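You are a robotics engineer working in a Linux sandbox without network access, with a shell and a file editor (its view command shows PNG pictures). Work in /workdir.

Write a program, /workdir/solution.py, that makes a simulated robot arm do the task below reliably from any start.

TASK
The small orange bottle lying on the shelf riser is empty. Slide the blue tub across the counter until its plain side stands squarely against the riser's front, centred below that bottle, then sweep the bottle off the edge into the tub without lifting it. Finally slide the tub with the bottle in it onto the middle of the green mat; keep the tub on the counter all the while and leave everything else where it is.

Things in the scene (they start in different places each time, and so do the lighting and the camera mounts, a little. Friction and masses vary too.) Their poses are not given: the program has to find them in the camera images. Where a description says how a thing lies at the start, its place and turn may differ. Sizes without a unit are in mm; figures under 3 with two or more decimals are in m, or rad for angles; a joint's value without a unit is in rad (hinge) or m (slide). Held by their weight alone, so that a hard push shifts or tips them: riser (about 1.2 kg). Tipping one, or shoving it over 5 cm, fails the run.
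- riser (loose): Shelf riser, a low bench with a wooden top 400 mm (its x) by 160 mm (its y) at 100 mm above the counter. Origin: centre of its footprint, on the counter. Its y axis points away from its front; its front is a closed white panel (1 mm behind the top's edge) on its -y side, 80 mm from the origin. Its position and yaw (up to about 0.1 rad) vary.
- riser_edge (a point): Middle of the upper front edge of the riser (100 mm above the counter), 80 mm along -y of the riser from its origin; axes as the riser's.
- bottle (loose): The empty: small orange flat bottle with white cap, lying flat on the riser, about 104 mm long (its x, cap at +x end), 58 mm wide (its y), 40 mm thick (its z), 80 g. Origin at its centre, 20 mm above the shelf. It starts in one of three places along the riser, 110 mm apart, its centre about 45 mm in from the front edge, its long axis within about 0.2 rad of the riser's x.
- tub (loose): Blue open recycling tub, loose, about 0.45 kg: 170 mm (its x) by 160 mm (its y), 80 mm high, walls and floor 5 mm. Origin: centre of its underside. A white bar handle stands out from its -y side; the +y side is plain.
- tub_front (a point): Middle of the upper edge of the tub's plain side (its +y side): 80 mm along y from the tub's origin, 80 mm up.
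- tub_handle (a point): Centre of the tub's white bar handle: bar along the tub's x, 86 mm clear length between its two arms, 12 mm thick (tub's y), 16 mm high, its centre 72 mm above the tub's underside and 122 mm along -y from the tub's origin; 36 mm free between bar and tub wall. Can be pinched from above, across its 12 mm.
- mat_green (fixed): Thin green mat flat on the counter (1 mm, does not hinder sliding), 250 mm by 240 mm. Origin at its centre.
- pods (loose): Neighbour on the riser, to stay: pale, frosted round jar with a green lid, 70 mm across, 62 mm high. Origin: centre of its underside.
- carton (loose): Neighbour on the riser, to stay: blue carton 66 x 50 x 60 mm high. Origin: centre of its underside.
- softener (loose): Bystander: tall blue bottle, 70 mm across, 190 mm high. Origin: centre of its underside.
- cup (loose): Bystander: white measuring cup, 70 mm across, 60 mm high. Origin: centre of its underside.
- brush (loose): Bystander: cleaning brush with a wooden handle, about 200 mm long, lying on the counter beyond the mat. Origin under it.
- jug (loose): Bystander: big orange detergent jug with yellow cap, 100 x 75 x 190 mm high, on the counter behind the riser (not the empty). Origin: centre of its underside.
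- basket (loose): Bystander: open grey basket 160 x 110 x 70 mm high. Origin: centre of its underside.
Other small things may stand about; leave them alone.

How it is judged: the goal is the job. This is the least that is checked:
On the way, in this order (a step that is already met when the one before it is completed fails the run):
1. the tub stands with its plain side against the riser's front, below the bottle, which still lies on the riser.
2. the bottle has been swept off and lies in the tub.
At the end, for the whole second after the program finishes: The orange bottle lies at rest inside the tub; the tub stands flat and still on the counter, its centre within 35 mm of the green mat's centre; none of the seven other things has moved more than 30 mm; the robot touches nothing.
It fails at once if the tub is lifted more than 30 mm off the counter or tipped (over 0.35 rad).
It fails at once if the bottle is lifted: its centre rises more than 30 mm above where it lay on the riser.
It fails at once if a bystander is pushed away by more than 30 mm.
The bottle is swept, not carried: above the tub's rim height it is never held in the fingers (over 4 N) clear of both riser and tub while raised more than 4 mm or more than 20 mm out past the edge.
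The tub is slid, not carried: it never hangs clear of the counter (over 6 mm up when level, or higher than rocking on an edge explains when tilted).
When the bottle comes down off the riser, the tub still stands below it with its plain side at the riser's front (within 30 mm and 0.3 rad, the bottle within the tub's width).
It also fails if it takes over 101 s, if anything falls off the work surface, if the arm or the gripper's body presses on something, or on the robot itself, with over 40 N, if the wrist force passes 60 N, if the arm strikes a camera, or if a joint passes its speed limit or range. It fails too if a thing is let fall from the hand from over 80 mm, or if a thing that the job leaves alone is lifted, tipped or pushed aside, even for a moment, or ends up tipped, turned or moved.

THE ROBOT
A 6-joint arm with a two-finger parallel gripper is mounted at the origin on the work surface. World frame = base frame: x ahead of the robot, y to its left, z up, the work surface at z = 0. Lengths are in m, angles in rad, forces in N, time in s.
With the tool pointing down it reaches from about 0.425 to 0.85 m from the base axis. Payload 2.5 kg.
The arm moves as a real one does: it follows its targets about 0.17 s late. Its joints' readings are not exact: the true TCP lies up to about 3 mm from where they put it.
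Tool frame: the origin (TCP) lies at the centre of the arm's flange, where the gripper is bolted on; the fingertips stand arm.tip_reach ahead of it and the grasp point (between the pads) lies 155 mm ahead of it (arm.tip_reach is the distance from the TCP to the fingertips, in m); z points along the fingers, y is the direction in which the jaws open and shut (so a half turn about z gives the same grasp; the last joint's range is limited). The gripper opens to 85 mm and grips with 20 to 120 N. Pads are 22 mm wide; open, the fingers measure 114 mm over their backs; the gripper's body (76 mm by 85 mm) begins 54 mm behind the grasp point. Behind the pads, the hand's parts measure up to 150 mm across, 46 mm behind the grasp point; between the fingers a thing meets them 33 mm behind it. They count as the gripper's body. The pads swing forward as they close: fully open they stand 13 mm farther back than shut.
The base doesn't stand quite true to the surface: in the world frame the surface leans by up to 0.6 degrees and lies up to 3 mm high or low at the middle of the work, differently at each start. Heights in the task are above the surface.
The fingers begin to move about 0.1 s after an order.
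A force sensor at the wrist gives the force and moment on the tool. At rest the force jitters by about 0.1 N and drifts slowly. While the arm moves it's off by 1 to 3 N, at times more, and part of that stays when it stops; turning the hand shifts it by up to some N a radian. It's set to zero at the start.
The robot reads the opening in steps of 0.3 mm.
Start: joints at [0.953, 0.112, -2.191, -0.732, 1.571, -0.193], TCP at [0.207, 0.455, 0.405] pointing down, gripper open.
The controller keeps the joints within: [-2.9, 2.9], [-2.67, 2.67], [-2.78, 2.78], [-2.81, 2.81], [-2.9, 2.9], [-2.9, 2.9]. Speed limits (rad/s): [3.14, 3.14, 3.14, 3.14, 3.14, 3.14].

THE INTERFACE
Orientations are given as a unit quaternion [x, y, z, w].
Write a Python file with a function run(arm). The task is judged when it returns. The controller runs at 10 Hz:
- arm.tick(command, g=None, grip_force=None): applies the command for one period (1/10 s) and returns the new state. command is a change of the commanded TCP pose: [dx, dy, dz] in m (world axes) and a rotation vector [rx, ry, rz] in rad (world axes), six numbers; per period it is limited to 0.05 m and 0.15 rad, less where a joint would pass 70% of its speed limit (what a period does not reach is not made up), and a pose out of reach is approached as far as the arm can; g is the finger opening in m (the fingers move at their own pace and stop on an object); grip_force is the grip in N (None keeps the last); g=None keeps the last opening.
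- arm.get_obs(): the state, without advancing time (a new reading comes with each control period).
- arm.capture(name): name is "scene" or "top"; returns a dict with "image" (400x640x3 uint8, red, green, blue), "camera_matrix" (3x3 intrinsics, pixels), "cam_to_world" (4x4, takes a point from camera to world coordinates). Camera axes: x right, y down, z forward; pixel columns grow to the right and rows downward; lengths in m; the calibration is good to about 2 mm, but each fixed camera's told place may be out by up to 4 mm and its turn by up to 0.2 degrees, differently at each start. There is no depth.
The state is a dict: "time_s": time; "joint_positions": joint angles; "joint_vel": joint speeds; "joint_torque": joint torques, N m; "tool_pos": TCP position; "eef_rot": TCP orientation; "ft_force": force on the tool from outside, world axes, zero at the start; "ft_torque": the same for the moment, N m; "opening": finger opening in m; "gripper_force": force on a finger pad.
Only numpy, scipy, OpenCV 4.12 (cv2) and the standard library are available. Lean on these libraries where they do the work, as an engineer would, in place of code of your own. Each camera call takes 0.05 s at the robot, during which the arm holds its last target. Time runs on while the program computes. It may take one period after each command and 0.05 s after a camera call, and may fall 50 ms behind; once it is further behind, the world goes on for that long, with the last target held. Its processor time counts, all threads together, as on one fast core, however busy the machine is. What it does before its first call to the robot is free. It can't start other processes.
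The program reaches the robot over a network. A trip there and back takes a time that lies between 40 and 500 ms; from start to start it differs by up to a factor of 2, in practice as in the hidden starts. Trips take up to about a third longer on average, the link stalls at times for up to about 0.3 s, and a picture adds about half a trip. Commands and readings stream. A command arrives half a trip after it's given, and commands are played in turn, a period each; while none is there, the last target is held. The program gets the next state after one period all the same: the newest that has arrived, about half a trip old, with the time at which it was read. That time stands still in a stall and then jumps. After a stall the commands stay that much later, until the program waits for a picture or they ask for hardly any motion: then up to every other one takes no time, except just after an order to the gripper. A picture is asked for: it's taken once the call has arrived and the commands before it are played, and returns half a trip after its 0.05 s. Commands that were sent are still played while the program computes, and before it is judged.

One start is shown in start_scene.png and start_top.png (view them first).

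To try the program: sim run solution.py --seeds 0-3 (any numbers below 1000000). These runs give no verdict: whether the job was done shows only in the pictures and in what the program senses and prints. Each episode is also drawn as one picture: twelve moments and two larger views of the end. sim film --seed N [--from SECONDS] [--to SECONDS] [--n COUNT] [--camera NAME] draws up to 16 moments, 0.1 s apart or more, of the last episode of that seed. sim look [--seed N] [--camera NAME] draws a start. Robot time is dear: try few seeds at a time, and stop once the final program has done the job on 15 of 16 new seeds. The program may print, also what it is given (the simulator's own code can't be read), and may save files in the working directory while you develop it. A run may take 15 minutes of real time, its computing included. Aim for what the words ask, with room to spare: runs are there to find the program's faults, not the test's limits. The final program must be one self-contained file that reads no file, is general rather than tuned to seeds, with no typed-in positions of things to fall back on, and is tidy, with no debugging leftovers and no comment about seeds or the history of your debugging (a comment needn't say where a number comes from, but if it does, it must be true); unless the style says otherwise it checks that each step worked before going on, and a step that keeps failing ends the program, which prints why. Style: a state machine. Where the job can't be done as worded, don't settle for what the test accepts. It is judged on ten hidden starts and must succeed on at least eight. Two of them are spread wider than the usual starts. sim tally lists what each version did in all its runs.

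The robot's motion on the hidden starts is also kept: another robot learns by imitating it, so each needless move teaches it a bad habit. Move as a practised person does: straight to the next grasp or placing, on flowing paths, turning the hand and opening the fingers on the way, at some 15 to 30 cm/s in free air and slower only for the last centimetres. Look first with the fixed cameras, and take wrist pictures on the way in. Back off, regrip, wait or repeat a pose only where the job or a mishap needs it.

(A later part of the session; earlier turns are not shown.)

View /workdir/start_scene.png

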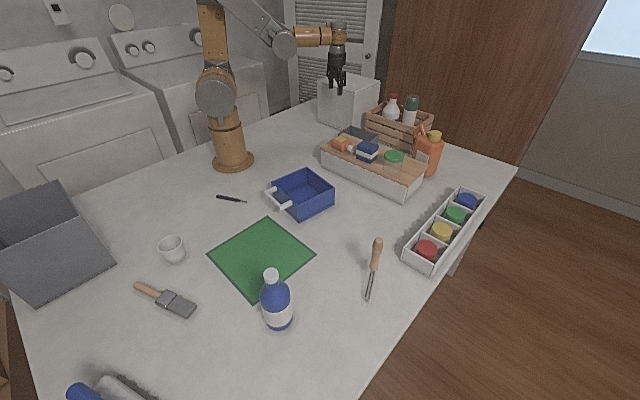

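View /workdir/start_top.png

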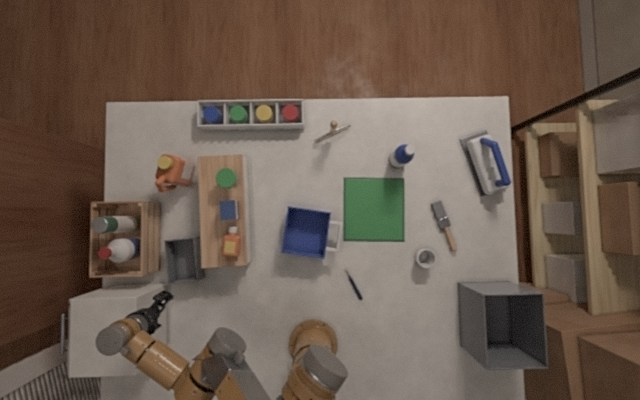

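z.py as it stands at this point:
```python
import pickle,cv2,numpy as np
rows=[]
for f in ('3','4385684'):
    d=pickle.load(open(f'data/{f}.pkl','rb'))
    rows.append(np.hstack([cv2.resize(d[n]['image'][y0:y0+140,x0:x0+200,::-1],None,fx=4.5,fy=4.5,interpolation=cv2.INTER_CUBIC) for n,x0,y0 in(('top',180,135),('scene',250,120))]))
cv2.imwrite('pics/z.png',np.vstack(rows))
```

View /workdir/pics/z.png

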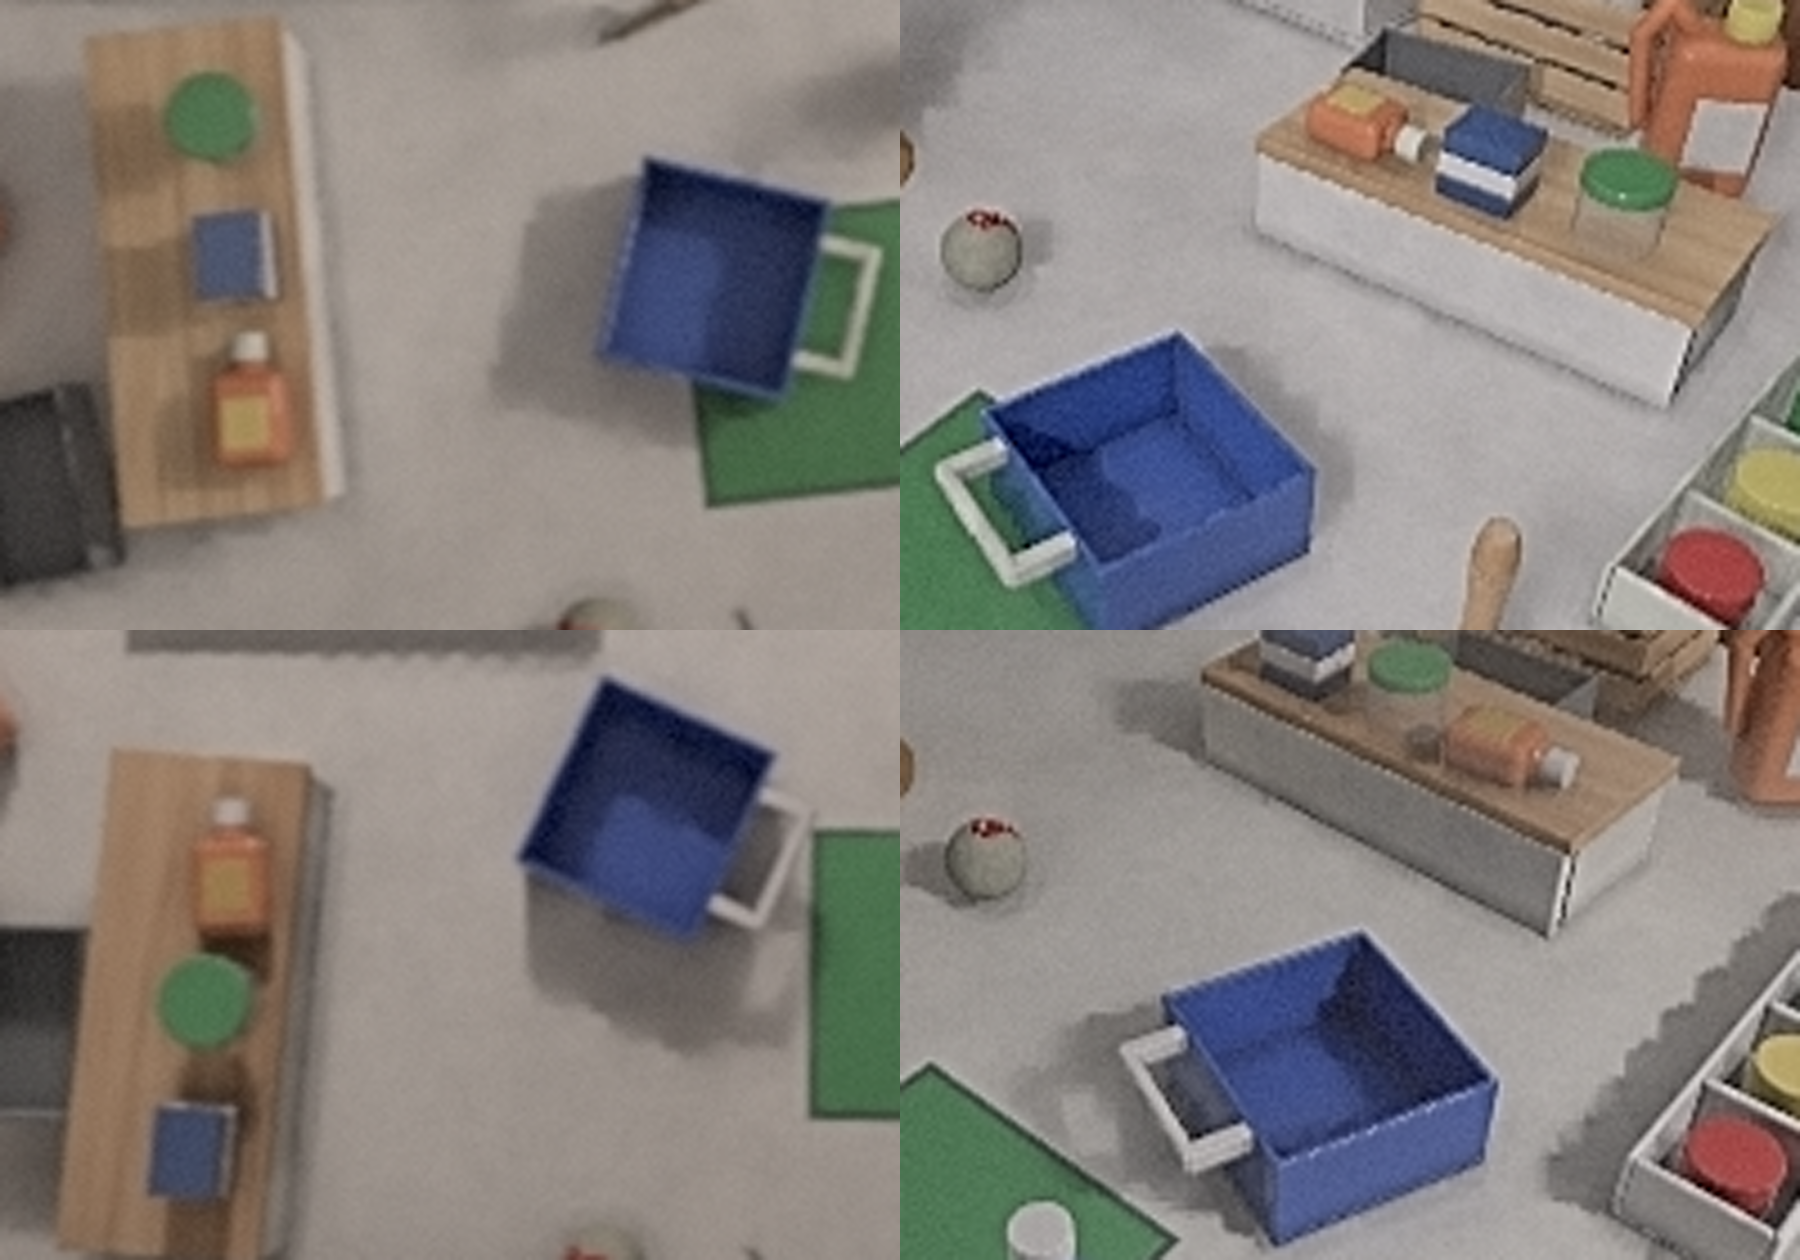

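```bash
cd /workdir; cat > vis.py <<'E'
import cv2
import numpy as np
from scipy.ndimage import map_coordinates
from scipy.optimize import least_squares
from scipy.spatial.transform import Rotation

cv2.setNumThreads(1)

class Box:
    def __init__(self, colour, x, y, z):
        self.colour = colour
        self.size = np.array([x[1] - x[0], y[1] - y[0]])
        self.top = z[1]
        self.centre = np.array([np.mean(x), np.mean(y)])
        self.corners = np.array([[a, b, c] for a in x for b in y for c in z])

TUB = Box("blue", (-0.085, 0.085), (-0.08, 0.08), (0.0, 0.08))
RISER = Box("wood", (-0.2, 0.2), (-0.08, 0.08), (0.088, 0.1))
MAT = Box("green", (-0.125, 0.125), (-0.12, 0.12), (0.0, 0.001))
BOTTLE = Box("orange", (-0.052, 0.026), (-0.029, 0.029), (0.105, 0.135))

def place(pose, points):
    c, s = np.cos(pose[2]), np.sin(pose[2])
    p = np.array(points, float)
    p[..., :2] = p[..., :2] @ np.array([[c, s], [-s, c]]) + pose[:2]
    return p

class View:
    def __init__(self, shot):
        self.K = np.array(shot["camera_matrix"]); T = np.array(shot["cam_to_world"])
        self.R, self.t = T[:3, :3], T[:3, 3]
        rgb = shot["image"].astype(np.float32)
        grid = np.mgrid[0.3:0.85:20j, -0.5:0.5:30j, 0:0:1j].reshape(3, -1).T
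        u, v = np.clip(self.project(grid).astype(int), 0, [639, 399]).T
        white = np.median(rgb[v, u], axis=0)
        self.white = white
        self.rgb = cv2.GaussianBlur(rgb / white.astype(np.float32), (0, 0), 0.7)
        r, g, b = cv2.split(self.rgb)
        self.chroma = {"blue": b - np.maximum(r, g), "green": g - np.maximum(r, b), "wood": r - b, "orange": r - g}
        self.sum = r+g+b+0.1
    def project(self, p):
        c = (p - self.t) @ self.R @ self.K.T
        return c[..., :2] / c[..., 2:]
E
cat > z.py <<'E'
import pickle,glob
from vis import *
fs=sorted(glob.glob('data/*.pkl'))
g=np.mgrid[1.0:0.2:400j,0.7:-0.5:600j,0:0:1j][...,0].transpose(1,2,0)
rows=[]
for f in fs:
    d=pickle.load(open(f,'rb')); v=View(d['top']); print(f,v.white,View(d['scene']).white)
    if f in(fs[3],fs[4],fs[12],fs[15]):
        rows.append(np.hstack([cv2.applyColorMap(np.clip(v.chroma[c]/v.sum*800,0,255).astype(np.uint8)[90:320,140:460],cv2.COLORMAP_JET) for c in v.chroma]))
cv2.imwrite('pics/z.png',cv2.resize(np.vstack(rows),None,fx=1.4,fy=1.4))
E
python3 z.py
```

View /workdir/pics/z.png

```text
data/0.pkl [146. 133. 120.] [164.  155.5 146. ]
data/1.pkl [149. 132. 124.] [155.5 148.  146. ]
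data/2.pkl [145.  124.5 116.5] [144.5 136.5 135.5]
data/3.pkl [151. 139. 132.] [168. 163. 163.]
data/4385684.pkl [151.5 142.  135. ] [155. 150. 147.]
data/4492019.pkl [150. 136. 125.] [166. 155. 153.]
data/4501870.pkl [147.  138.5 133. ] [163.  160.  161.5]
data/4554259.pkl [152.  138.5 132. ] [156. 148. 147.]
data/4563543.pkl [145.  135.  126.5] [152.5 147.  144. ]
data/4584209.pkl [137. 129. 121.] [143.  141.5 139. ]
data/4639149.pkl [143.  126.  107.5] [167. 154. 150.]
data/4717104.pkl [150. 140. 134.] [167. 161. 160.]
data/4826067.pkl [152.  138.5 129. ] [154.  142.  136.5]
data/4879691.pkl [143.  132.5 127. ] [149.  144.  144.5]
data/4916172.pkl [145. 125. 114.] [156.5 146.  141.5]
data/4932686.pkl [155. 140. 124.] [153.5 143.  131. ]
```

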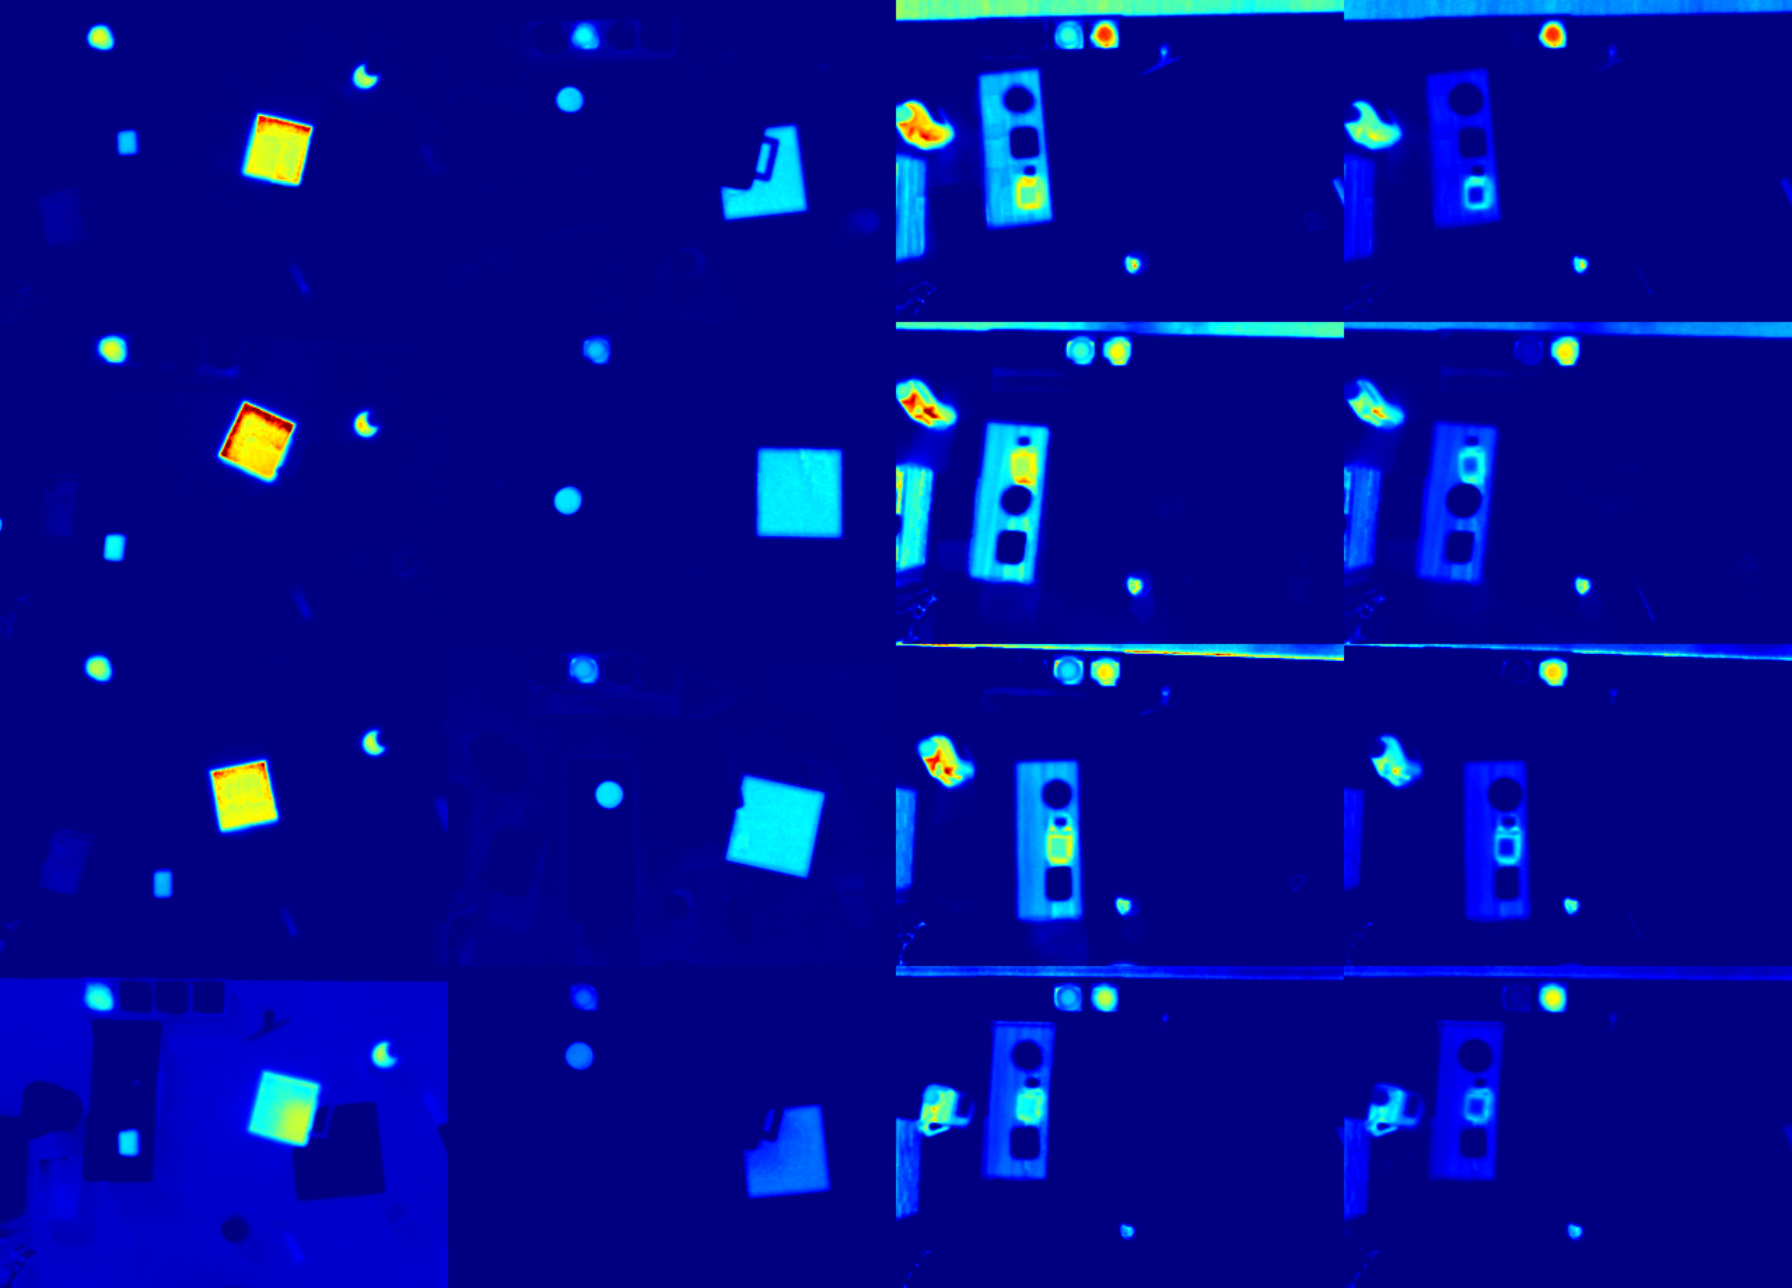

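```bash
cd /workdir; cat > vis.py <<'E'
import cv2
import numpy as np
from scipy.ndimage import map_coordinates
from scipy.optimize import least_squares
from scipy.spatial.transform import Rotation

cv2.setNumThreads(1)


class Failure(Exception):
    """A step that did not work; the message says why."""


# ---------------------------------------------------------------- geometry
# A pose on the counter is (x, y, yaw).

class Box:
    """The coloured, box-shaped part of a thing, in the thing's own frame."""

    def __init__(self, name, colour, x, y, z):
        self.name, self.colour, self.top = name, colour, z[1]
        self.size = np.array([x[1] - x[0], y[1] - y[0]])
        self.centre = np.array([np.mean(x), np.mean(y)])
        self.corners = np.array([[a, b, c] for a in x for b in y for c in z])


TUB = Box("tub", "blue", (-0.085, 0.085), (-0.08, 0.08), (0.0, 0.08))
RISER = Box("riser", "wood", (-0.2, 0.2), (-0.08, 0.08), (0.088, 0.1))
MAT = Box("mat", "green", (-0.125, 0.125), (-0.12, 0.12), (0.0, 0.001))
BOTTLE = Box("bottle", "orange", (-0.052, 0.026), (-0.029, 0.029), (0.11, 0.135))


def place(pose, points):
    """Points given in the frame of `pose`, in the world; heights are kept."""
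    c, s = np.cos(pose[2]), np.sin(pose[2])
    points = np.array(points, float)
    points[..., :2] = points[..., :2] @ np.array([[c, s], [-s, c]]) + pose[:2]
    return points


def relative(frame, pose):
    """`pose` as seen from `frame`."""
    return np.append(place((0, 0, -frame[2]), pose[:2] - frame[:2]), pose[2] - frame[2])


def compose(frame, pose):
    """The world pose of what has `pose` in `frame`."""
    return np.append(place(frame, pose[:2]), frame[2] + pose[2])


# ------------------------------------------------------------------ vision

CELL = 0.004
GRID = np.stack(np.meshgrid(np.arange(0.15, 1.05, CELL), np.arange(-0.6, 0.7, CELL), indexing="ij"), -1)
CAMERA_SIGMA = np.array([0.0025] * 3 + [0.002] * 3)
COUNTER_SIGMA = np.array([0.002, 0.005, 0.005])


def at_height(xy, z):
    return np.concatenate([xy, np.full(xy.shape[:-1] + (1,), z)], -1)


class View:
    """One picture, white-balanced on the counter, with its camera."""

    def __init__(self, shot, correction=np.zeros(6)):
        self.matrix = np.asarray(shot["camera_matrix"])
        self.mount = np.asarray(shot["cam_to_world"])
        self.correction = correction
        self.rgb = cv2.GaussianBlur(shot["image"].astype(np.float32), (0, 0), 0.7)
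        counter = self.sample(self.rgb, at_height(GRID[30:180:6, 30:270:6], 0.0))
        self.rgb /= np.median(counter, axis=(0, 1))
        r, g, b = cv2.split(self.rgb)
        self.chroma = {"blue": b - r, "green": g - r, "wood": r - b, "orange": r - g}
        total = r + g + b + 0.1
        self.purity = {"blue": (b - np.maximum(r, g)) / total, "green": (g - np.maximum(r, b)) / total,
                       "wood": (r - b) / total, "orange": (r - g) / total}

    def project(self, points, correction=None):
        correction = self.correction if correction is None else correction
        turn = self.mount[:3, :3] @ cv2.Rodrigues(correction[3:])[0]
        rays = (points - self.mount[:3, 3] - correction[:3]) @ (turn @ self.matrix.T)
        return rays[..., :2] / rays[..., 2:]

    def sample(self, image, points):
        """The image's values at a 2-D array of world points."""
        return cv2.remap(image, self.project(points).astype(np.float32), None, cv2.INTER_LINEAR)

    def plan(self, colour, z):
        """Colour purity over GRID, for things at height z."""
        return self.sample(self.purity[colour], at_height(GRID, z))

    def edges(self, box, pose, reach):
        """Colour edges within `reach` pixels of the box's outline: (box points, normals, offsets)."""
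        pixels = self.project(place(pose, box.corners))
        hull = cv2.convexHull(pixels.astype(np.float32), returnPoints=False).ravel()
        points, normals = [], []
        for a, b in zip(hull, np.roll(hull, -1)):
            side = pixels[b] - pixels[a]
            length = np.linalg.norm(side)
            share = np.arange(2.5, length - 2.0, 1.5)[:, None] / length
            points.append(box.corners[a] + share * (box.corners[b] - box.corners[a]))
            normals.append(np.tile([side[1] / length, -side[0] / length], (len(share), 1)))
        points, normals = np.vstack(points), np.vstack(normals)
        start = self.project(place(pose, points))
        steps = np.arange(-reach - 1.5, reach + 1.6, 0.25)
        probes = start[:, None] + steps[:, None] * normals[:, None]
        profile = map_coordinates(self.chroma[box.colour], [probes[..., 1], probes[..., 0]], order=1)
        fall = profile[:, :-8] - profile[:, 8:]
        peak, height = fall.argmax(1), fall.max(1)
        weight = np.maximum(fall - 0.6 * height[:, None], 0) + 1e-9
        offset = weight @ steps[4:-4] / weight.sum(1)
        clear = (peak > 0) & (peak < fall.shape[1] - 1) & (height > max(0.03, 0.35 * np.percentile(height, 75)))
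        return points[clear], normals[clear], ((start * normals).sum(1) + offset)[clear]


def search(evidence, box, yaws):
    """The pose at which the box's top covers most of the evidence (+1 for, -1 against) on GRID."""
    evidence = evidence.astype(np.float32)
    best = (-np.inf, None)
    half = int(np.linalg.norm(box.size) / 2 / CELL) + 6
    offsets = np.moveaxis(np.mgrid[-half:half + 1, -half:half + 1], 0, -1) * CELL
    for yaw in yaws:
        outside = (np.abs(place((0, 0, -yaw), offsets)) - box.size / 2).max(-1) / CELL
        inner = np.clip(0.5 - outside, 0, 1)
        border = np.clip(4.5 - outside, 0, 1) - inner
        kernel = inner / inner.sum() - 0.5 * border / border.sum()
        score = cv2.filter2D(evidence, -1, kernel.astype(np.float32), borderType=cv2.BORDER_CONSTANT)
        _, value, _, (j, i) = cv2.minMaxLoc(score)
        if value > best[0]:
            best = (value, compose(np.append(GRID[i, j], yaw), np.append(-box.centre, 0)))
    print(box.name, round(best[0],2), end=' ')
    if best[0] < 0.3:
        raise Failure(f"the {box.name} is not to be seen")
    return best[1]


def on_counter(counter, points):
    """World points for points whose heights are above the counter (height, slope in x, slope in y)."""
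    x, y, z = np.moveaxis(points, -1, 0)
    return np.stack([x - counter[1] * z, y - counter[2] * z,
                     z + counter[0] + counter[1] * (x - 0.55) + counter[2] * y], -1)


def fit_pose(views, box, pose, counter=np.zeros(3)):
    """Fit the box's outline to the colour edges; returns the pose and the mean misfit in pixels."""
    for reach in (4, 2):
        found = [(view, *view.edges(box, pose, reach)) for view in views]
        def misfit(p):
            return np.concatenate([(view.project(on_counter(counter, place(p, points))) * normals).sum(1) - offsets
                                   for view, points, normals, offsets in found])
        fit = least_squares(misfit, pose, loss="cauchy", f_scale=0.4, x_scale=[0.004, 0.004, 0.04], ftol=1e-4)
        pose = fit.x
    return pose, np.minimum(np.abs(fit.fun), 1.5).mean()

def adjust(views, poses):
    boxes = list(poses)
    found = [(i, k, *view.edges(box, poses[box], 2.5)) for i, view in enumerate(views) for k, box in enumerate(boxes)]
    sigma = np.concatenate([CAMERA_SIGMA, CAMERA_SIGMA, COUNTER_SIGMA, np.full(len(found), 0.3)])
    n = 3 * len(boxes)
    def misfit(v):
        pose, slack = v[:n].reshape(-1, 3), v[n:] * sigma
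        parts = [v[n:]]
        for (i, k, points, normals, offsets), bloom in zip(found, slack[15:]):
            pixels = views[i].project(on_counter(slack[12:15], place(pose[k], points)), slack[6 * i:6 * i + 6])
            error = (pixels * normals).sum(1) + bloom - offsets
            parts.append(np.arctan(error / 0.5) * 0.8)
        return np.concatenate(parts)
    fit = least_squares(misfit, np.concatenate([*poses.values(), np.zeros(len(sigma))]), method="lm", x_scale="jac", ftol=1e-4)
    slack = fit.x[n:] * sigma
    for i, view in enumerate(views):
        view.correction = slack[6 * i:6 * i + 6]
    return dict(zip(boxes, fit.x[:n].reshape(-1, 3))), slack[12:15], slack[15:]

def coarse(top):
    blue = top.plan("blue", TUB.top) > 0.08
    tub = search(2 * blue - 1, TUB, np.arange(-0.8, 0.81, 0.1))
    green = top.plan("green", 0.0) > 0.03
    hidden = top.plan("blue", 0.0) > 0.08
    mat = search(np.where(hidden, 0.5, 2 * green - 1), MAT, np.arange(-0.5, 0.51, 0.05))
    wood = top.plan("wood", RISER.top)
    riser = search(2 * ((wood > 0.04) & (wood < 0.2)) - 1, RISER, np.arange(-0.3, 0.31, 0.04))
    return tub, mat, riser
E
cat > t.py <<'E'
import pickle,glob,time
from vis import *
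np.set_printoptions(precision=1,suppress=True,linewidth=200)
fs=sorted(glob.glob('data/*.pkl'))
for f in fs:
    d=pickle.load(open(f,'rb')); t0=time.process_time(); vs=[View(d['top']),View(d['scene'])]
    print(f,end=' ')
    P=dict(zip((TUB,MAT,RISER),coarse(vs[0]))); print(time.process_time()-t0)
    R={}
    for b in P:
        a,ea=fit_pose(vs[:1],b,P[b]); c,ec=fit_pose(vs[1:],b,a); R[b]=a,c; P[b]=(a+c)/2,
        P[b]=P[b][0]
        if b is TUB: print('   e %.2f %.2f alt %.2f'%(ea,ec,fit_pose(vs[:1],b,a+[0,0,np.pi/2])[1]))
    t0=time.process_time();Q,cn,bl=adjust(vs,P);t1=time.process_time()-t0
    for b in P: print('   ',b.name,Q[b]*1e3,'top',(R[b][0]-Q[b])*1e3,'scene',(R[b][1]-Q[b])*1e3)
    print('   ',cn*1e3,bl,vs[0].correction*1e3,vs[1].correction*1e3,round(t1,2))
E
OMP_NUM_THREADS=1 python3 t.py
```

```text
data/0.pkl tub 1.38 mat 1.24 riser 1.02 0.26044247300000006
   e 0.51 0.56 alt 0.37
    tub [ 637.1  -53.4 -139.4] top [  6.7  -9.3 -27.2] scene [-1.1 -2.4  4.7]
    mat [ 532.9 -281.1  155.4] top [ 0.3 -3.5 -6. ] scene [ 2.  -1.9  7. ]
    riser [521.5 164.8  18.7] top [ 1.  -3.2  0.5] scene [ 0.6 -4.6 11. ]
    [-1.9  7.3 -2.6] [ 0.6 -0.   0.4 -0.4 -0.   0. ] [-0.8  1.8  1.2 -0.4 -1.4 -1.6] [ 0.8 -1.8  1.8  1.4  0.4  1.6] 0.2
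data/1.pkl tub 1.37 mat 1.38 riser 1.09 0.23935572699999996
   e 0.54 0.39 alt 0.42
    tub [641.8 -11.1 -13.7] top [  8.7  -5.5 -12.6] scene [-4.2  0.2  5.8]
    mat [ 507.6 -223.8  -75.9] top [  -2.     2.2 -118.4] scene [ 3.2 -1.9  8.5]
    riser [453.3 234.7 -85. ] top [ 6.6 -4.2  3.1] scene [ 1.7 -2.4  8. ]
    [-0.   7.1  0. ] [ 0.1  0.2  0.  -0.2 -0.5  0.2] [-3.3  2.3 -2.9 -3.2 -2.   0.3] [ 3.3 -2.3  2.9 -0.  -0.2  0.2] 0.24
data/2.pkl tub 1.39 mat 1.23 riser 1.07 0.23556213699999984
   e 0.75 0.25 alt 0.30
    tub [ 511.3  -26.5 -367.8] top [  7.1  -6.4 -28. ] scene [-8.1  4.8  8.2]
    mat [ 470.6 -236.6   47.1] top [ 4.2  0.1 81. ] scene [-1.3  4.9 -3.9]
    riser [442.8 226.6 -97.7] top [ 3.9 -1.2  0.1] scene [-4.9  6.8 -2.4]
    [ 0.6 -1.9  7.1] [ 0.7 -1.6  0.  -0.2 -0.8  0.1] [-2.4  1.4  1.  -1.2  0.4  0.2] [ 2.4 -1.4 -1.9 -1.5  0.2 -0.2] 0.1
data/3.pkl tub 1.38 mat 0.98 riser 0.99 0.24139892799999996
   e 0.46 0.41 alt 0.48
    tub [ 553.8 -108.2 -261.8] top [ 2.8  0.  -2.8] scene [ 3.2 -3.9  0.2]
    mat [ 496.1 -205.8   92.4] top [5.8 8.  0.1] scene [ 8.7 -1.3 -2.7]
    riser [567.9 306.5  82.2] top [0.3 1.7 1.6] scene [  5.3 -10.4  -2. ]
    [-1.9  1.4  1. ] [ 0.5 -1.2 -0.1 -0.2 -0.5  0.2] [-0.7  0.1 -0.1 -0.6  1.4  2. ] [ 0.7 -0.1  3.   2.1 -0.9 -1.9] 0.12
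data/4385684.pkl tub 1.39 mat 1.41 riser 0.91 0.24634343399999992
   e 0.33 0.32 alt 0.57
    tub [ 636.7  -33.4 -400.1] top [ 2.5 -1.9  6.7] scene [-3.8  4.7  1.8]
    mat [ 513.  -291.9    5.9] top [3.3 2.  0.1] scene [1.  2.  1.6]
    riser [463.4 329.3 -58.6] top [ 0.9 -2.3  4.8] scene [1.1 5.1 7.5]
    [-0.   9.8  4.2] [ 0.3 -0.5  0.1 -0.4 -0.1 -0. ] [-0.7  1.4  2.1 -0.7  0.  -0.2] [ 0.7 -1.4 -2.  -0.2 -0.6  0.6] 0.34
data/4492019.pkl tub 1.38 mat 0.88 riser 1.03 0.23082288100000037
   e 0.51 0.41 alt 0.41
    tub [ 510.7 -198.9 -453.1] top [ -0.6  -1.3 -11.4] scene [-0.5  0.2 -1. ]
    mat [ 493.4 -251.3   34.3] top [ 0.5  0.6 -8.5] scene [ 2.2 -1.5  0.9]
    riser [575.7 194.9 -95.6] top [-0.3  1.2  1.5] scene [ 2.7 -4.9  2. ]
    [-0.4  2.9 -4.8] [ 0.5 -0.1 -0.2 -0.   0.1  0. ] [ 0.5 -0.1 -1.4 -0.3  0.3  0.5] [-0.5  0.1  2.   1.6  0.1 -0.9] 0.13
data/4501870.pkl tub 1.35 mat 0.95 riser 0.96 0.22258929600000021
   e 0.59 0.39 alt 0.51
    tub [535.8 -94.5 428.6] top [ -3.    1.2 -26.4] scene [ 1.7 -2.4  4.8]
    mat [ 500.9 -209.3  114.6] top [1.5 6.  0.3] scene [ 5.4 -0.9 -0.4]
    riser [521.  312.7 -95.6] top [-1.1  1.9  1.6] scene [ 1.3 -2.9  4.4]
    [-1.1  3.3  4.3] [ 0.6 -0.4  0.   0.1 -0.4  0.1] [-0.1 -1.   1.6  0.3  1.3  1. ] [ 0.1  1.   0.1  0.8 -0.8 -0.1] 0.09
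data/4554259.pkl tub 1.34 mat 0.94 riser 1.03 0.2381263149999997
   e 0.57 0.25 alt 0.28
    tub [ 535.3 -140.4  -21.6] top [  3.3  -4.5 -13.3] scene [-5.3  5.5 20. ]
    mat [ 533.8 -238.    -1.9] top [5.8 4.9 2.8] scene [-0.   4.9 -2.8]
    riser [500.3 287.1 -89. ] top [ 0.7 -1.5 -1.1] scene [-2.1  6.1 -1.6]
    [ 0.2 -3.8  1.3] [ 0.7 -1.2 -0.1 -0.2 -1.   0.1] [-1.5  1.   2.6  0.4  0.1  0.7] [ 1.5 -1.  -2.9 -0.9 -0.4 -0.5] 0.16
data/4563543.pkl tub 1.4 mat 1.29 riser 1.05 0.2310844860000003
   e 0.54 0.39 alt 0.38
    tub [618.2 -31.5   5.1] top [  3.9   1.2 -13.8] scene [-1.9 -0.9 -1.5]
    mat [ 485.1 -216.2   69.1] top [ 3.3  4.8 -0.2] scene [ 3.5 -1.7  4.4]
    riser [468.5 200.1 -49.1] top [0.8 1.1 2.2] scene [-0.4 -2.3  7.2]
    [0.1 8.9 6.5] [ 0.7 -0.5 -0.2 -0.4  0.1  0.2] [-0.6  0.2 -0.3 -0.7  1.2 -0.6] [ 0.6 -0.2  0.1  0.9  0.1  0.8] 0.11
data/4584209.pkl tub 1.39 mat 1.28 riser 0.99 0.2446280500000002
   e 0.54 0.42 alt 0.59
    tub [510.9   0.8 559.3] top [ 4.5  0.6 20.7] scene [ 4.  -5.8 21.8]
    mat [ 534.8 -213.5 -171. ] top [ 2.6 -0.2 62.6] scene [-0.6  1.4 -5.6]
    riser [524.7 304.  -65.4] top [ 1.6 -1.1 -1.4] scene [  3.6 -11.    9.1]
    [-2.   3.9 -3.9] [ 0.5 -1.2 -0.1  0.  -0.9  0.2] [-1.7  1.  -0.2 -0.5 -0.   0.1] [ 1.7 -1.   3.3  2.6  0.2 -0.1] 0.13
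data/4639149.pkl tub 1.38 mat 1.01 riser 1.04 0.25672753400000037
   e 0.71 0.40 alt 0.31
    tub [ 510.4  -54.9 -142.7] top [  6.4  -9.9 -28. ] scene [-3.4 -1.7 -2. ]
    mat [ 516.4 -203.3  153.7] top [ 3.3  0.1 -2. ] scene [-3.   0.1  0.7]
    riser [583.7 206.   51.5] top [ 5.4 -1.5  0.9] scene [-1.4 -3.7 -2.8]
    [-1.9 -2.2 -2.5] [-0.3 -0.3 -0.  -0.3 -0.2  0.1] [-3.   0.7  1.8 -1.7 -0.5  0.3] [ 3.  -0.6  1.1 -0.1  0.8 -0.4] 0.11
data/4717104.pkl tub 1.37 mat 0.96 riser 0.86 0.2804103300000005
   e 0.45 0.39 alt 0.44
    tub [ 491.7 -165.6 -141.5] top [ 0.  -3.1 -5.6] scene [ 0.7 -0.1 -3.4]
    mat [ 497.1 -252.1 -185.7] top [-0.1  0.1  0.1] scene [-0.1 -0.7 -1.4]
    riser [560.2 332.5  71.8] top [ 1.4 -1.5 -0. ] scene [ 1.  -4.7 11.3]
    [ 0.3  4.4 -6.4] [ 0.5 -0.7 -0.1 -0.3  0.4  0.2] [-1.4  1.3 -1.2 -0.3 -0.5 -0.2] [ 1.4 -1.3  0.7  1.7  0.1  0.2] 0.08
data/4826067.pkl tub 1.37 mat 1.42 riser 1.1 0.23204282199999948
   e 0.58 0.50 alt 0.29
    tub [549.9 -27.3 229.8] top [-0.1  0.2 38.4] scene [ 0.7 -3.6  8.2]
    mat [ 482.1 -262.2 -195.4] top [0.1 0.6 0.1] scene [ 5.3 -0.6 -1.2]
    riser [430.1 197.   54. ] top [-0.5  0.3  1.6] scene [ 6.7 -2.7  4. ]
    [0.  3.8 0.7] [ 0.6 -0.  -0.1 -0.5 -0.2 -0.1] [-0.3  0.6 -1.1  0.2  0.7 -0.1] [ 0.3 -0.6  1.1  1.7 -0.1 -0. ] 0.16
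data/4879691.pkl tub 1.36 mat 1.16 riser 1.09 0.27338486200000034
   e 0.67 0.41 alt 0.30
    tub [577.1 -49.4  67.5] top [ 7.7  1.3 42.8] scene [-1.4 -1.8 -3.1]
    mat [ 537.  -250.3  214.2] top [ 3.4  0.3 86.4] scene [-0.4 -0.8 49.3]
    riser [559.4 213.3 -52.1] top [ 3.4 -1.   1.5] scene [ 1.  -3.8 -2.4]
    [-1.3 -1.2  0.8] [ 0.9 -1.6  0.1 -0.2 -1.   0.2] [-2.3  1.3  0.6 -1.4  0.5  1.1] [ 2.3 -1.3  1.5  0.7  0.1 -1.4] 0.23
data/4916172.pkl tub 1.42 mat 1.35 riser 1.06 0.3564889960000004
   e 0.74 0.43 alt 0.21
    tub [568.4  16.7 614.6] top [-0.1  2.6 21.3] scene [-4.7  4.8 -0.9]
    mat [ 492.2 -218.6  -72.5] top [ 0.5 -4.6 -4.1] scene [ 0.5  1.2 -0.8]
    riser [540.4 244.4 -74.2] top [-0.7 -1.8  0.5] scene [0.  5.  1.5]
    [ 1.1  0.7 -0.7] [ 0.8 -0.3  0.   0.4 -0.6  0. ] [ 0.1  0.8 -0.8  0.2 -1.1  0.6] [-0.1 -0.8 -0.9 -0.7 -1.1 -0. ] 0.18
data/4932686.pkl tub 1.38 mat 1.02 riser 1.0 0.3653435639999998
   e 0.50 0.34 alt 0.22
    tub [ 581.8 -126.3 -229.8] top [  9.   -2.4 -18.1] scene [-3.2  3.5 -6.7]
    mat [ 475.6 -277.2  105. ] top [ 0.4 -0.1  2.1] scene [-1.4  1.6 -1.2]
    riser [593.8 281.9 -33. ] top [ 8.4 -0.5  0.8] scene [-0.9  4.3  8. ]
    [ 1.3  3.  -0.5] [ 0.2 -0.3 -0.  -0.4 -0.   0. ] [-0.1  0.8 -0.7  0.3 -0.   0.1] [ 0.1 -0.8 -1.4  0.2 -0.5  0.1] 0.22
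```

```bash
cd /workdir; cat > z.py <<'E'
import pickle,glob,time
from vis import *
rows=[]
for f in ('2','4879691','4932686'):
    d=pickle.load(open(f'data/{f}.pkl','rb')); vs=[View(d['top']),View(d['scene'])]
    tub,mat,riser=coarse(vs[0]); row=[]
    tub,_=fit_pose(vs[:1],TUB,tub)
    for v,n in zip(vs,('top','scene')):
        c=v.project(place(tub,[0,0,.04])).astype(int); S=6
        r,g,b=cv2.split(v.rgb)
        for im in (d[n]['image'][...,::-1], cv2.applyColorMap(np.clip(((r+g)/2-.35*b)*300+30,0,255).astype(np.uint8),cv2.COLORMAP_JET)):
            o=cv2.resize(im[c[1]-40:c[1]+40,c[0]-40:c[0]+40],None,fx=S,fy=S,interpolation=cv2.INTER_NEAREST)
            pts,nr,off=v.edges(TUB,tub,4); p=v.project(place(tub,pts)); p=p+nr*(off-(p*nr).sum(1))[:,None]
            for q in (p-c+40+.5)*S: cv2.circle(o,tuple(q.astype(int)),1,(255,255,255),-1)
            row.append(o)
        print(np.median(v.rgb[c[1]-12:c[1]+12,c[0]-12:c[0]+12],axis=(0,1)))
    rows.append(np.hstack(row))
cv2.imwrite('pics/z.png',np.vstack(rows))
E
python3 z.py
```

View /workdir/pics/z.png

```text
tub 1.39 mat 1.23 riser 1.07 [0.29241443 0.3780426  0.68026555]
[0.3982181 0.523716  0.8780111]
tub 1.36 mat 1.16 riser 1.09 [0.47136873 0.62115437 0.95802736]
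[0.36588436 0.5364218  0.93706757]
tub 1.38 mat 1.02 riser 1.0 [0.39572182 0.4482686  0.6569136 ]
[0.36996174 0.4413817  0.7271081 ]
```

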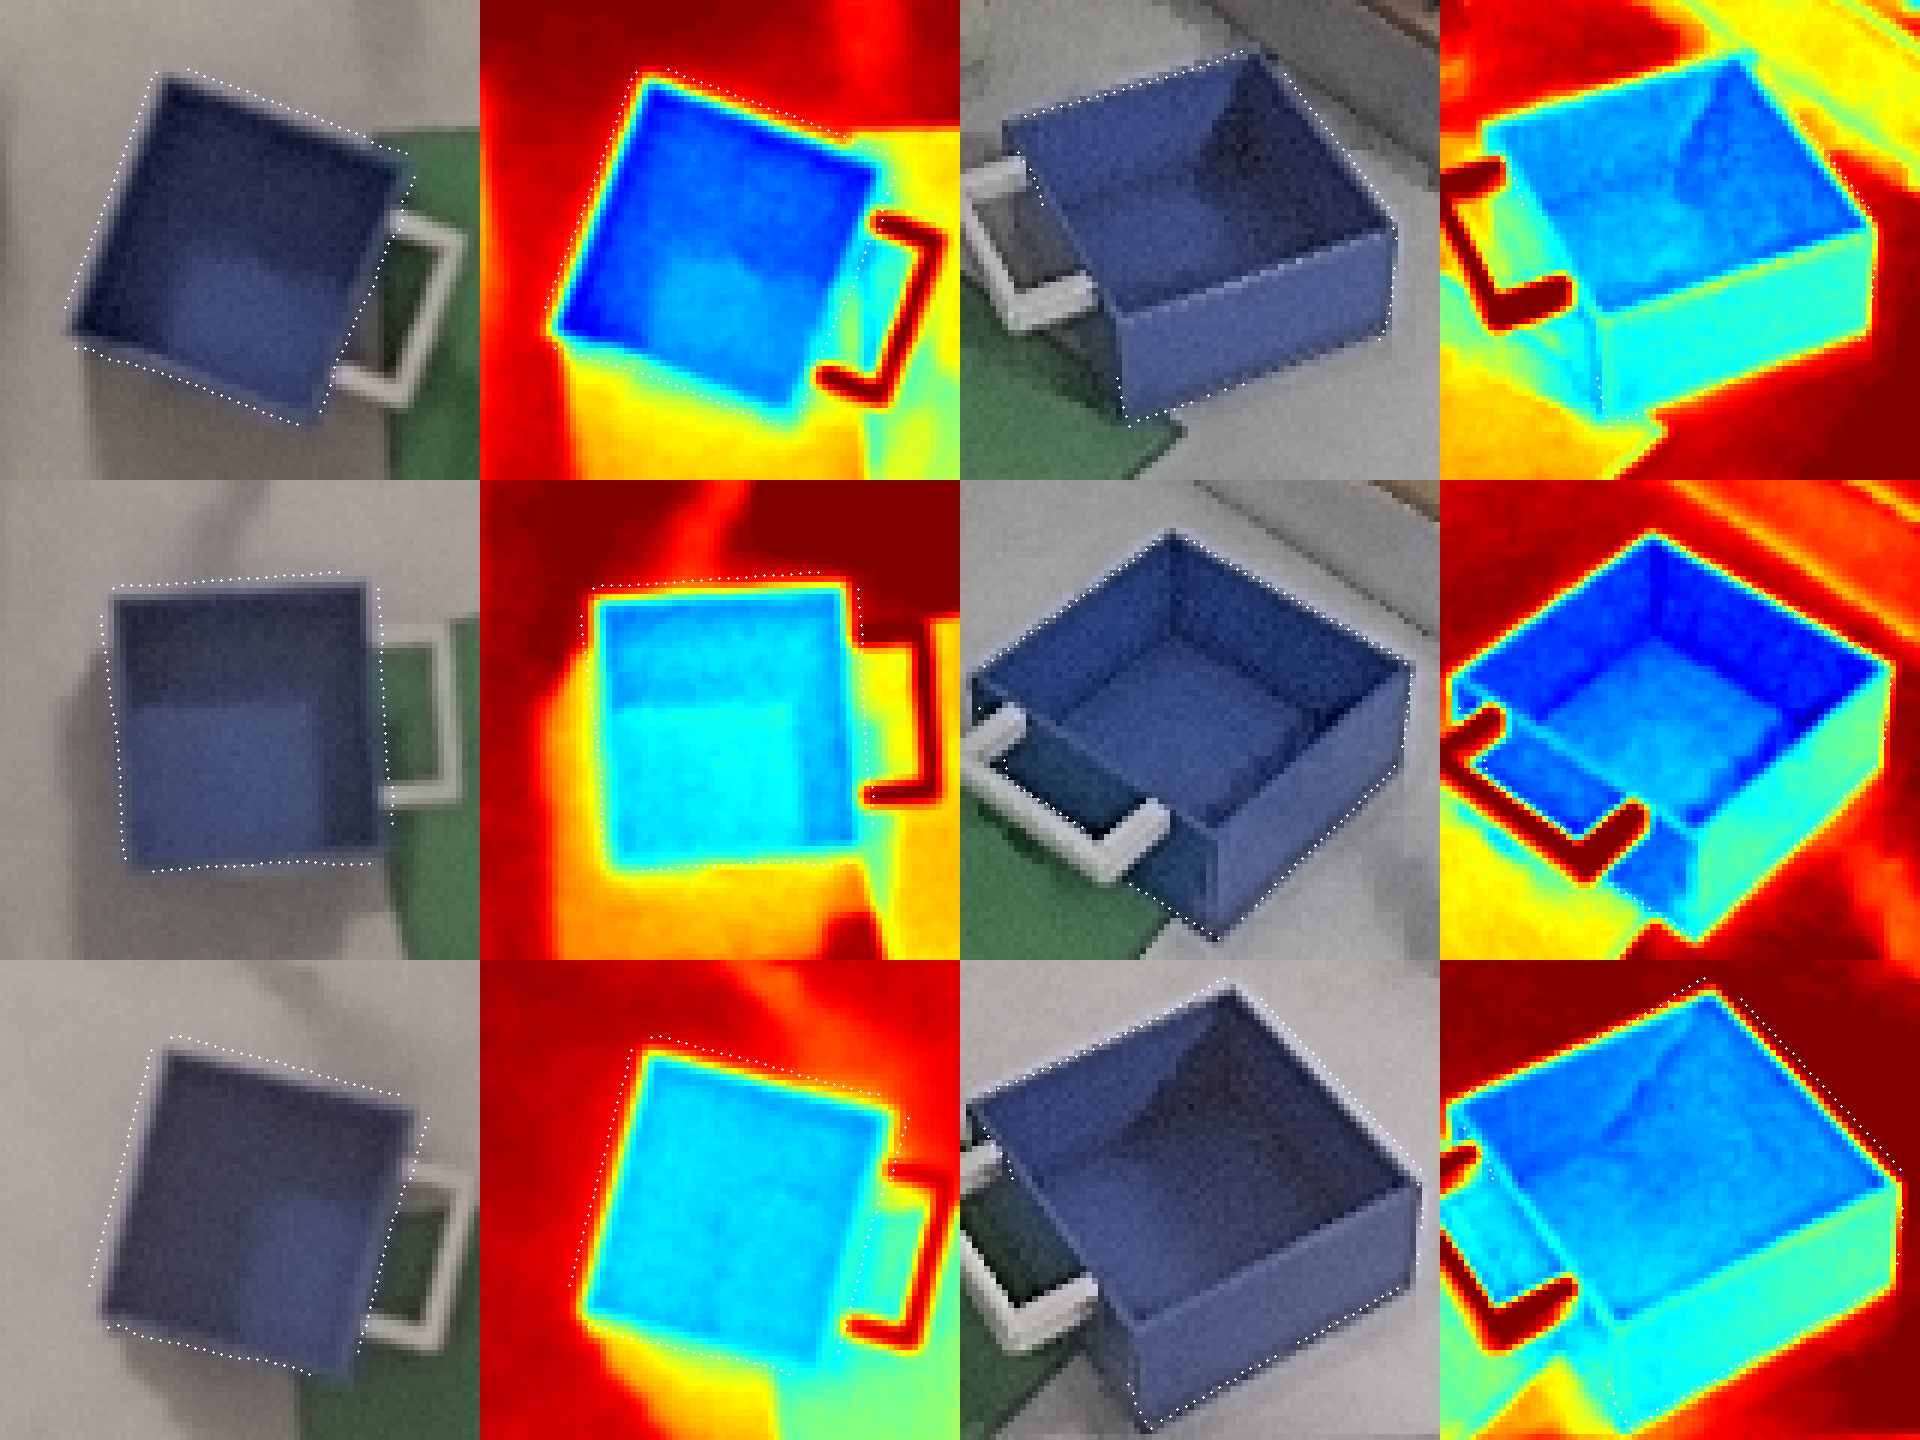

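```bash
cd /workdir; cat > t2.py <<'E'
import pickle,glob,time,io,contextlib
from vis import *
np.set_printoptions(precision=1,suppress=True,linewidth=200)
fs=sorted(glob.glob('data/*.pkl'))
D=[]
for f in fs:
    d=pickle.load(open(f,'rb')); vs=[View(d['top']),View(d['scene'])]
    with contextlib.redirect_stdout(io.StringIO()): P=dict(zip((TUB,MAT,RISER),coarse(vs[0])))
    D.append((vs,P))
def fit(v,box,pose):
    p=np.append(pose,0)
    for reach in (4,3,2):
        pts,nr,off=v.edges(box,p[:3],reach)
        fn=lambda p:(v.project(place(p,pts))*nr).sum(1)+p[3]-off
        r=least_squares(fn,p,loss='soft_l1' if reach==4 else 'cauchy',f_scale=.4,x_scale=[.004,.004,.04,1]); p=r.x
    return p,np.minimum(abs(r.fun),1.5).mean()
for box,ws in ((TUB,[(-1,0,1),(-1,0,0),(-.3,-.59,-.11),(-.5,-.5,.35),(-.5,-.5,.7),(-.4,-.6,.2)]),(RISER,[(1,0,-1),(.5,0,-1),(0,0,-1),(.7,0,-1)]),(MAT,[(-1,1,0),(-1,0,0),(-.5,0,-.5),(-.5,.5,-.5),(-.5,1,-.5)])):
  for w in ws:
    out=[]
    for vs,P in D:
        for v in vs: v.chroma[box.colour]=v.rgb@np.float32(w)
        a,ea=fit(vs[0],box,P[box]); c,ec=fit(vs[1],box,a[:3])
        out.append([*(a-c)[:3]*1e3,a[3]*10,c[3]*10,ea*10,ec*10])
    print(box.name,w,np.mean(out,0),np.std(out,0))
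E
OMP_NUM_THREADS=1 python3 t2.py
```

```text
tub (-1, 0, 1) [ 4.9 -3.7 -6.7  6.1 -4.3  2.8  2. ] [4.7 4.7 8.2 2.8 2.3 1.1 0.9]
tub (-1, 0, 0) [ 0.6  1.6 -9.1 -9.7 -1.8  2.2  1.8] [5.2 3.2 9.2 2.8 2.9 1.  0.8]
tub (-0.3, -0.59, -0.11) [ 0.8  2.1 -9.7 -9.9 -1.7  2.   1.8] [5.5 3.9 8.8 5.5 3.2 0.8 0.8]
tub (-0.5, -0.5, 0.35) [ 0.3  1.4 -7.5 -8.1 -2.1  2.2  1.7] [5.2 3.5 7.4 2.2 1.9 0.9 0.7]
tub (-0.5, -0.5, 0.7) [-0.   0.5 -2.5 -3.4 -2.3  2.1  1.4] [5.1 3.9 7.2 2.  1.6 0.8 0.7]
tub (-0.4, -0.6, 0.2) [ 0.5  1.6 -8.3 -9.3 -1.8  2.2  1.8] [5.2 3.2 8.3 2.7 2.8 1.  0.8]
riser (1, 0, -1) [ 0.3  0.7 -2.9 -0.1  0.1  1.6  2.1] [4.5 6.8 6.2 1.4 2.3 0.7 0.5]
riser (0.5, 0, -1) [-0.8  2.  -3.5  2.3 -1.5  3.   3. ] [5.6 6.9 7.3 4.6 3.9 1.4 0.8]
riser (0, 0, -1) [-0.1  2.6 -2.4  3.8 -2.3  2.6  3.1] [5.6 7.3 8.5 6.9 4.9 1.2 0.7]
riser (0.7, 0, -1) [-1.2  2.7 -4.1  3.4 -1.5  3.2  2.9] [5.6 6.3 6.6 4.3 3.3 0.9 0.5]
mat (-1, 1, 0) [  1.6  -0.5  -1.4 -15.6 -14.5   0.9   0.9] [4.4 3.  3.1 1.8 2.4 0.4 0.4]
mat (-1, 0, 0) [ 0.6  0.1 -1.1 -1.  -0.1  0.9  1.3] [4.4 3.2 3.1 0.8 2.2 0.2 0.5]
mat (-0.5, 0, -0.5) [ 0.6  0.2 -1.1 -0.9 -0.1  0.9  1.3] [4.4 3.2 2.9 0.9 2.2 0.2 0.5]
mat (-0.5, 0.5, -0.5) [ 0.6  0.2 -1.1 -1.6 -0.5  0.9  1.3] [4.4 3.2 2.9 0.8 2.2 0.2 0.5]
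mat (-0.5, 1, -0.5) [  1.4  -0.6  -1.7 -11.4 -12.9   0.9   1. ] [4.5 3.2 2.5 1.1 1.9 0.4 0.4]
```

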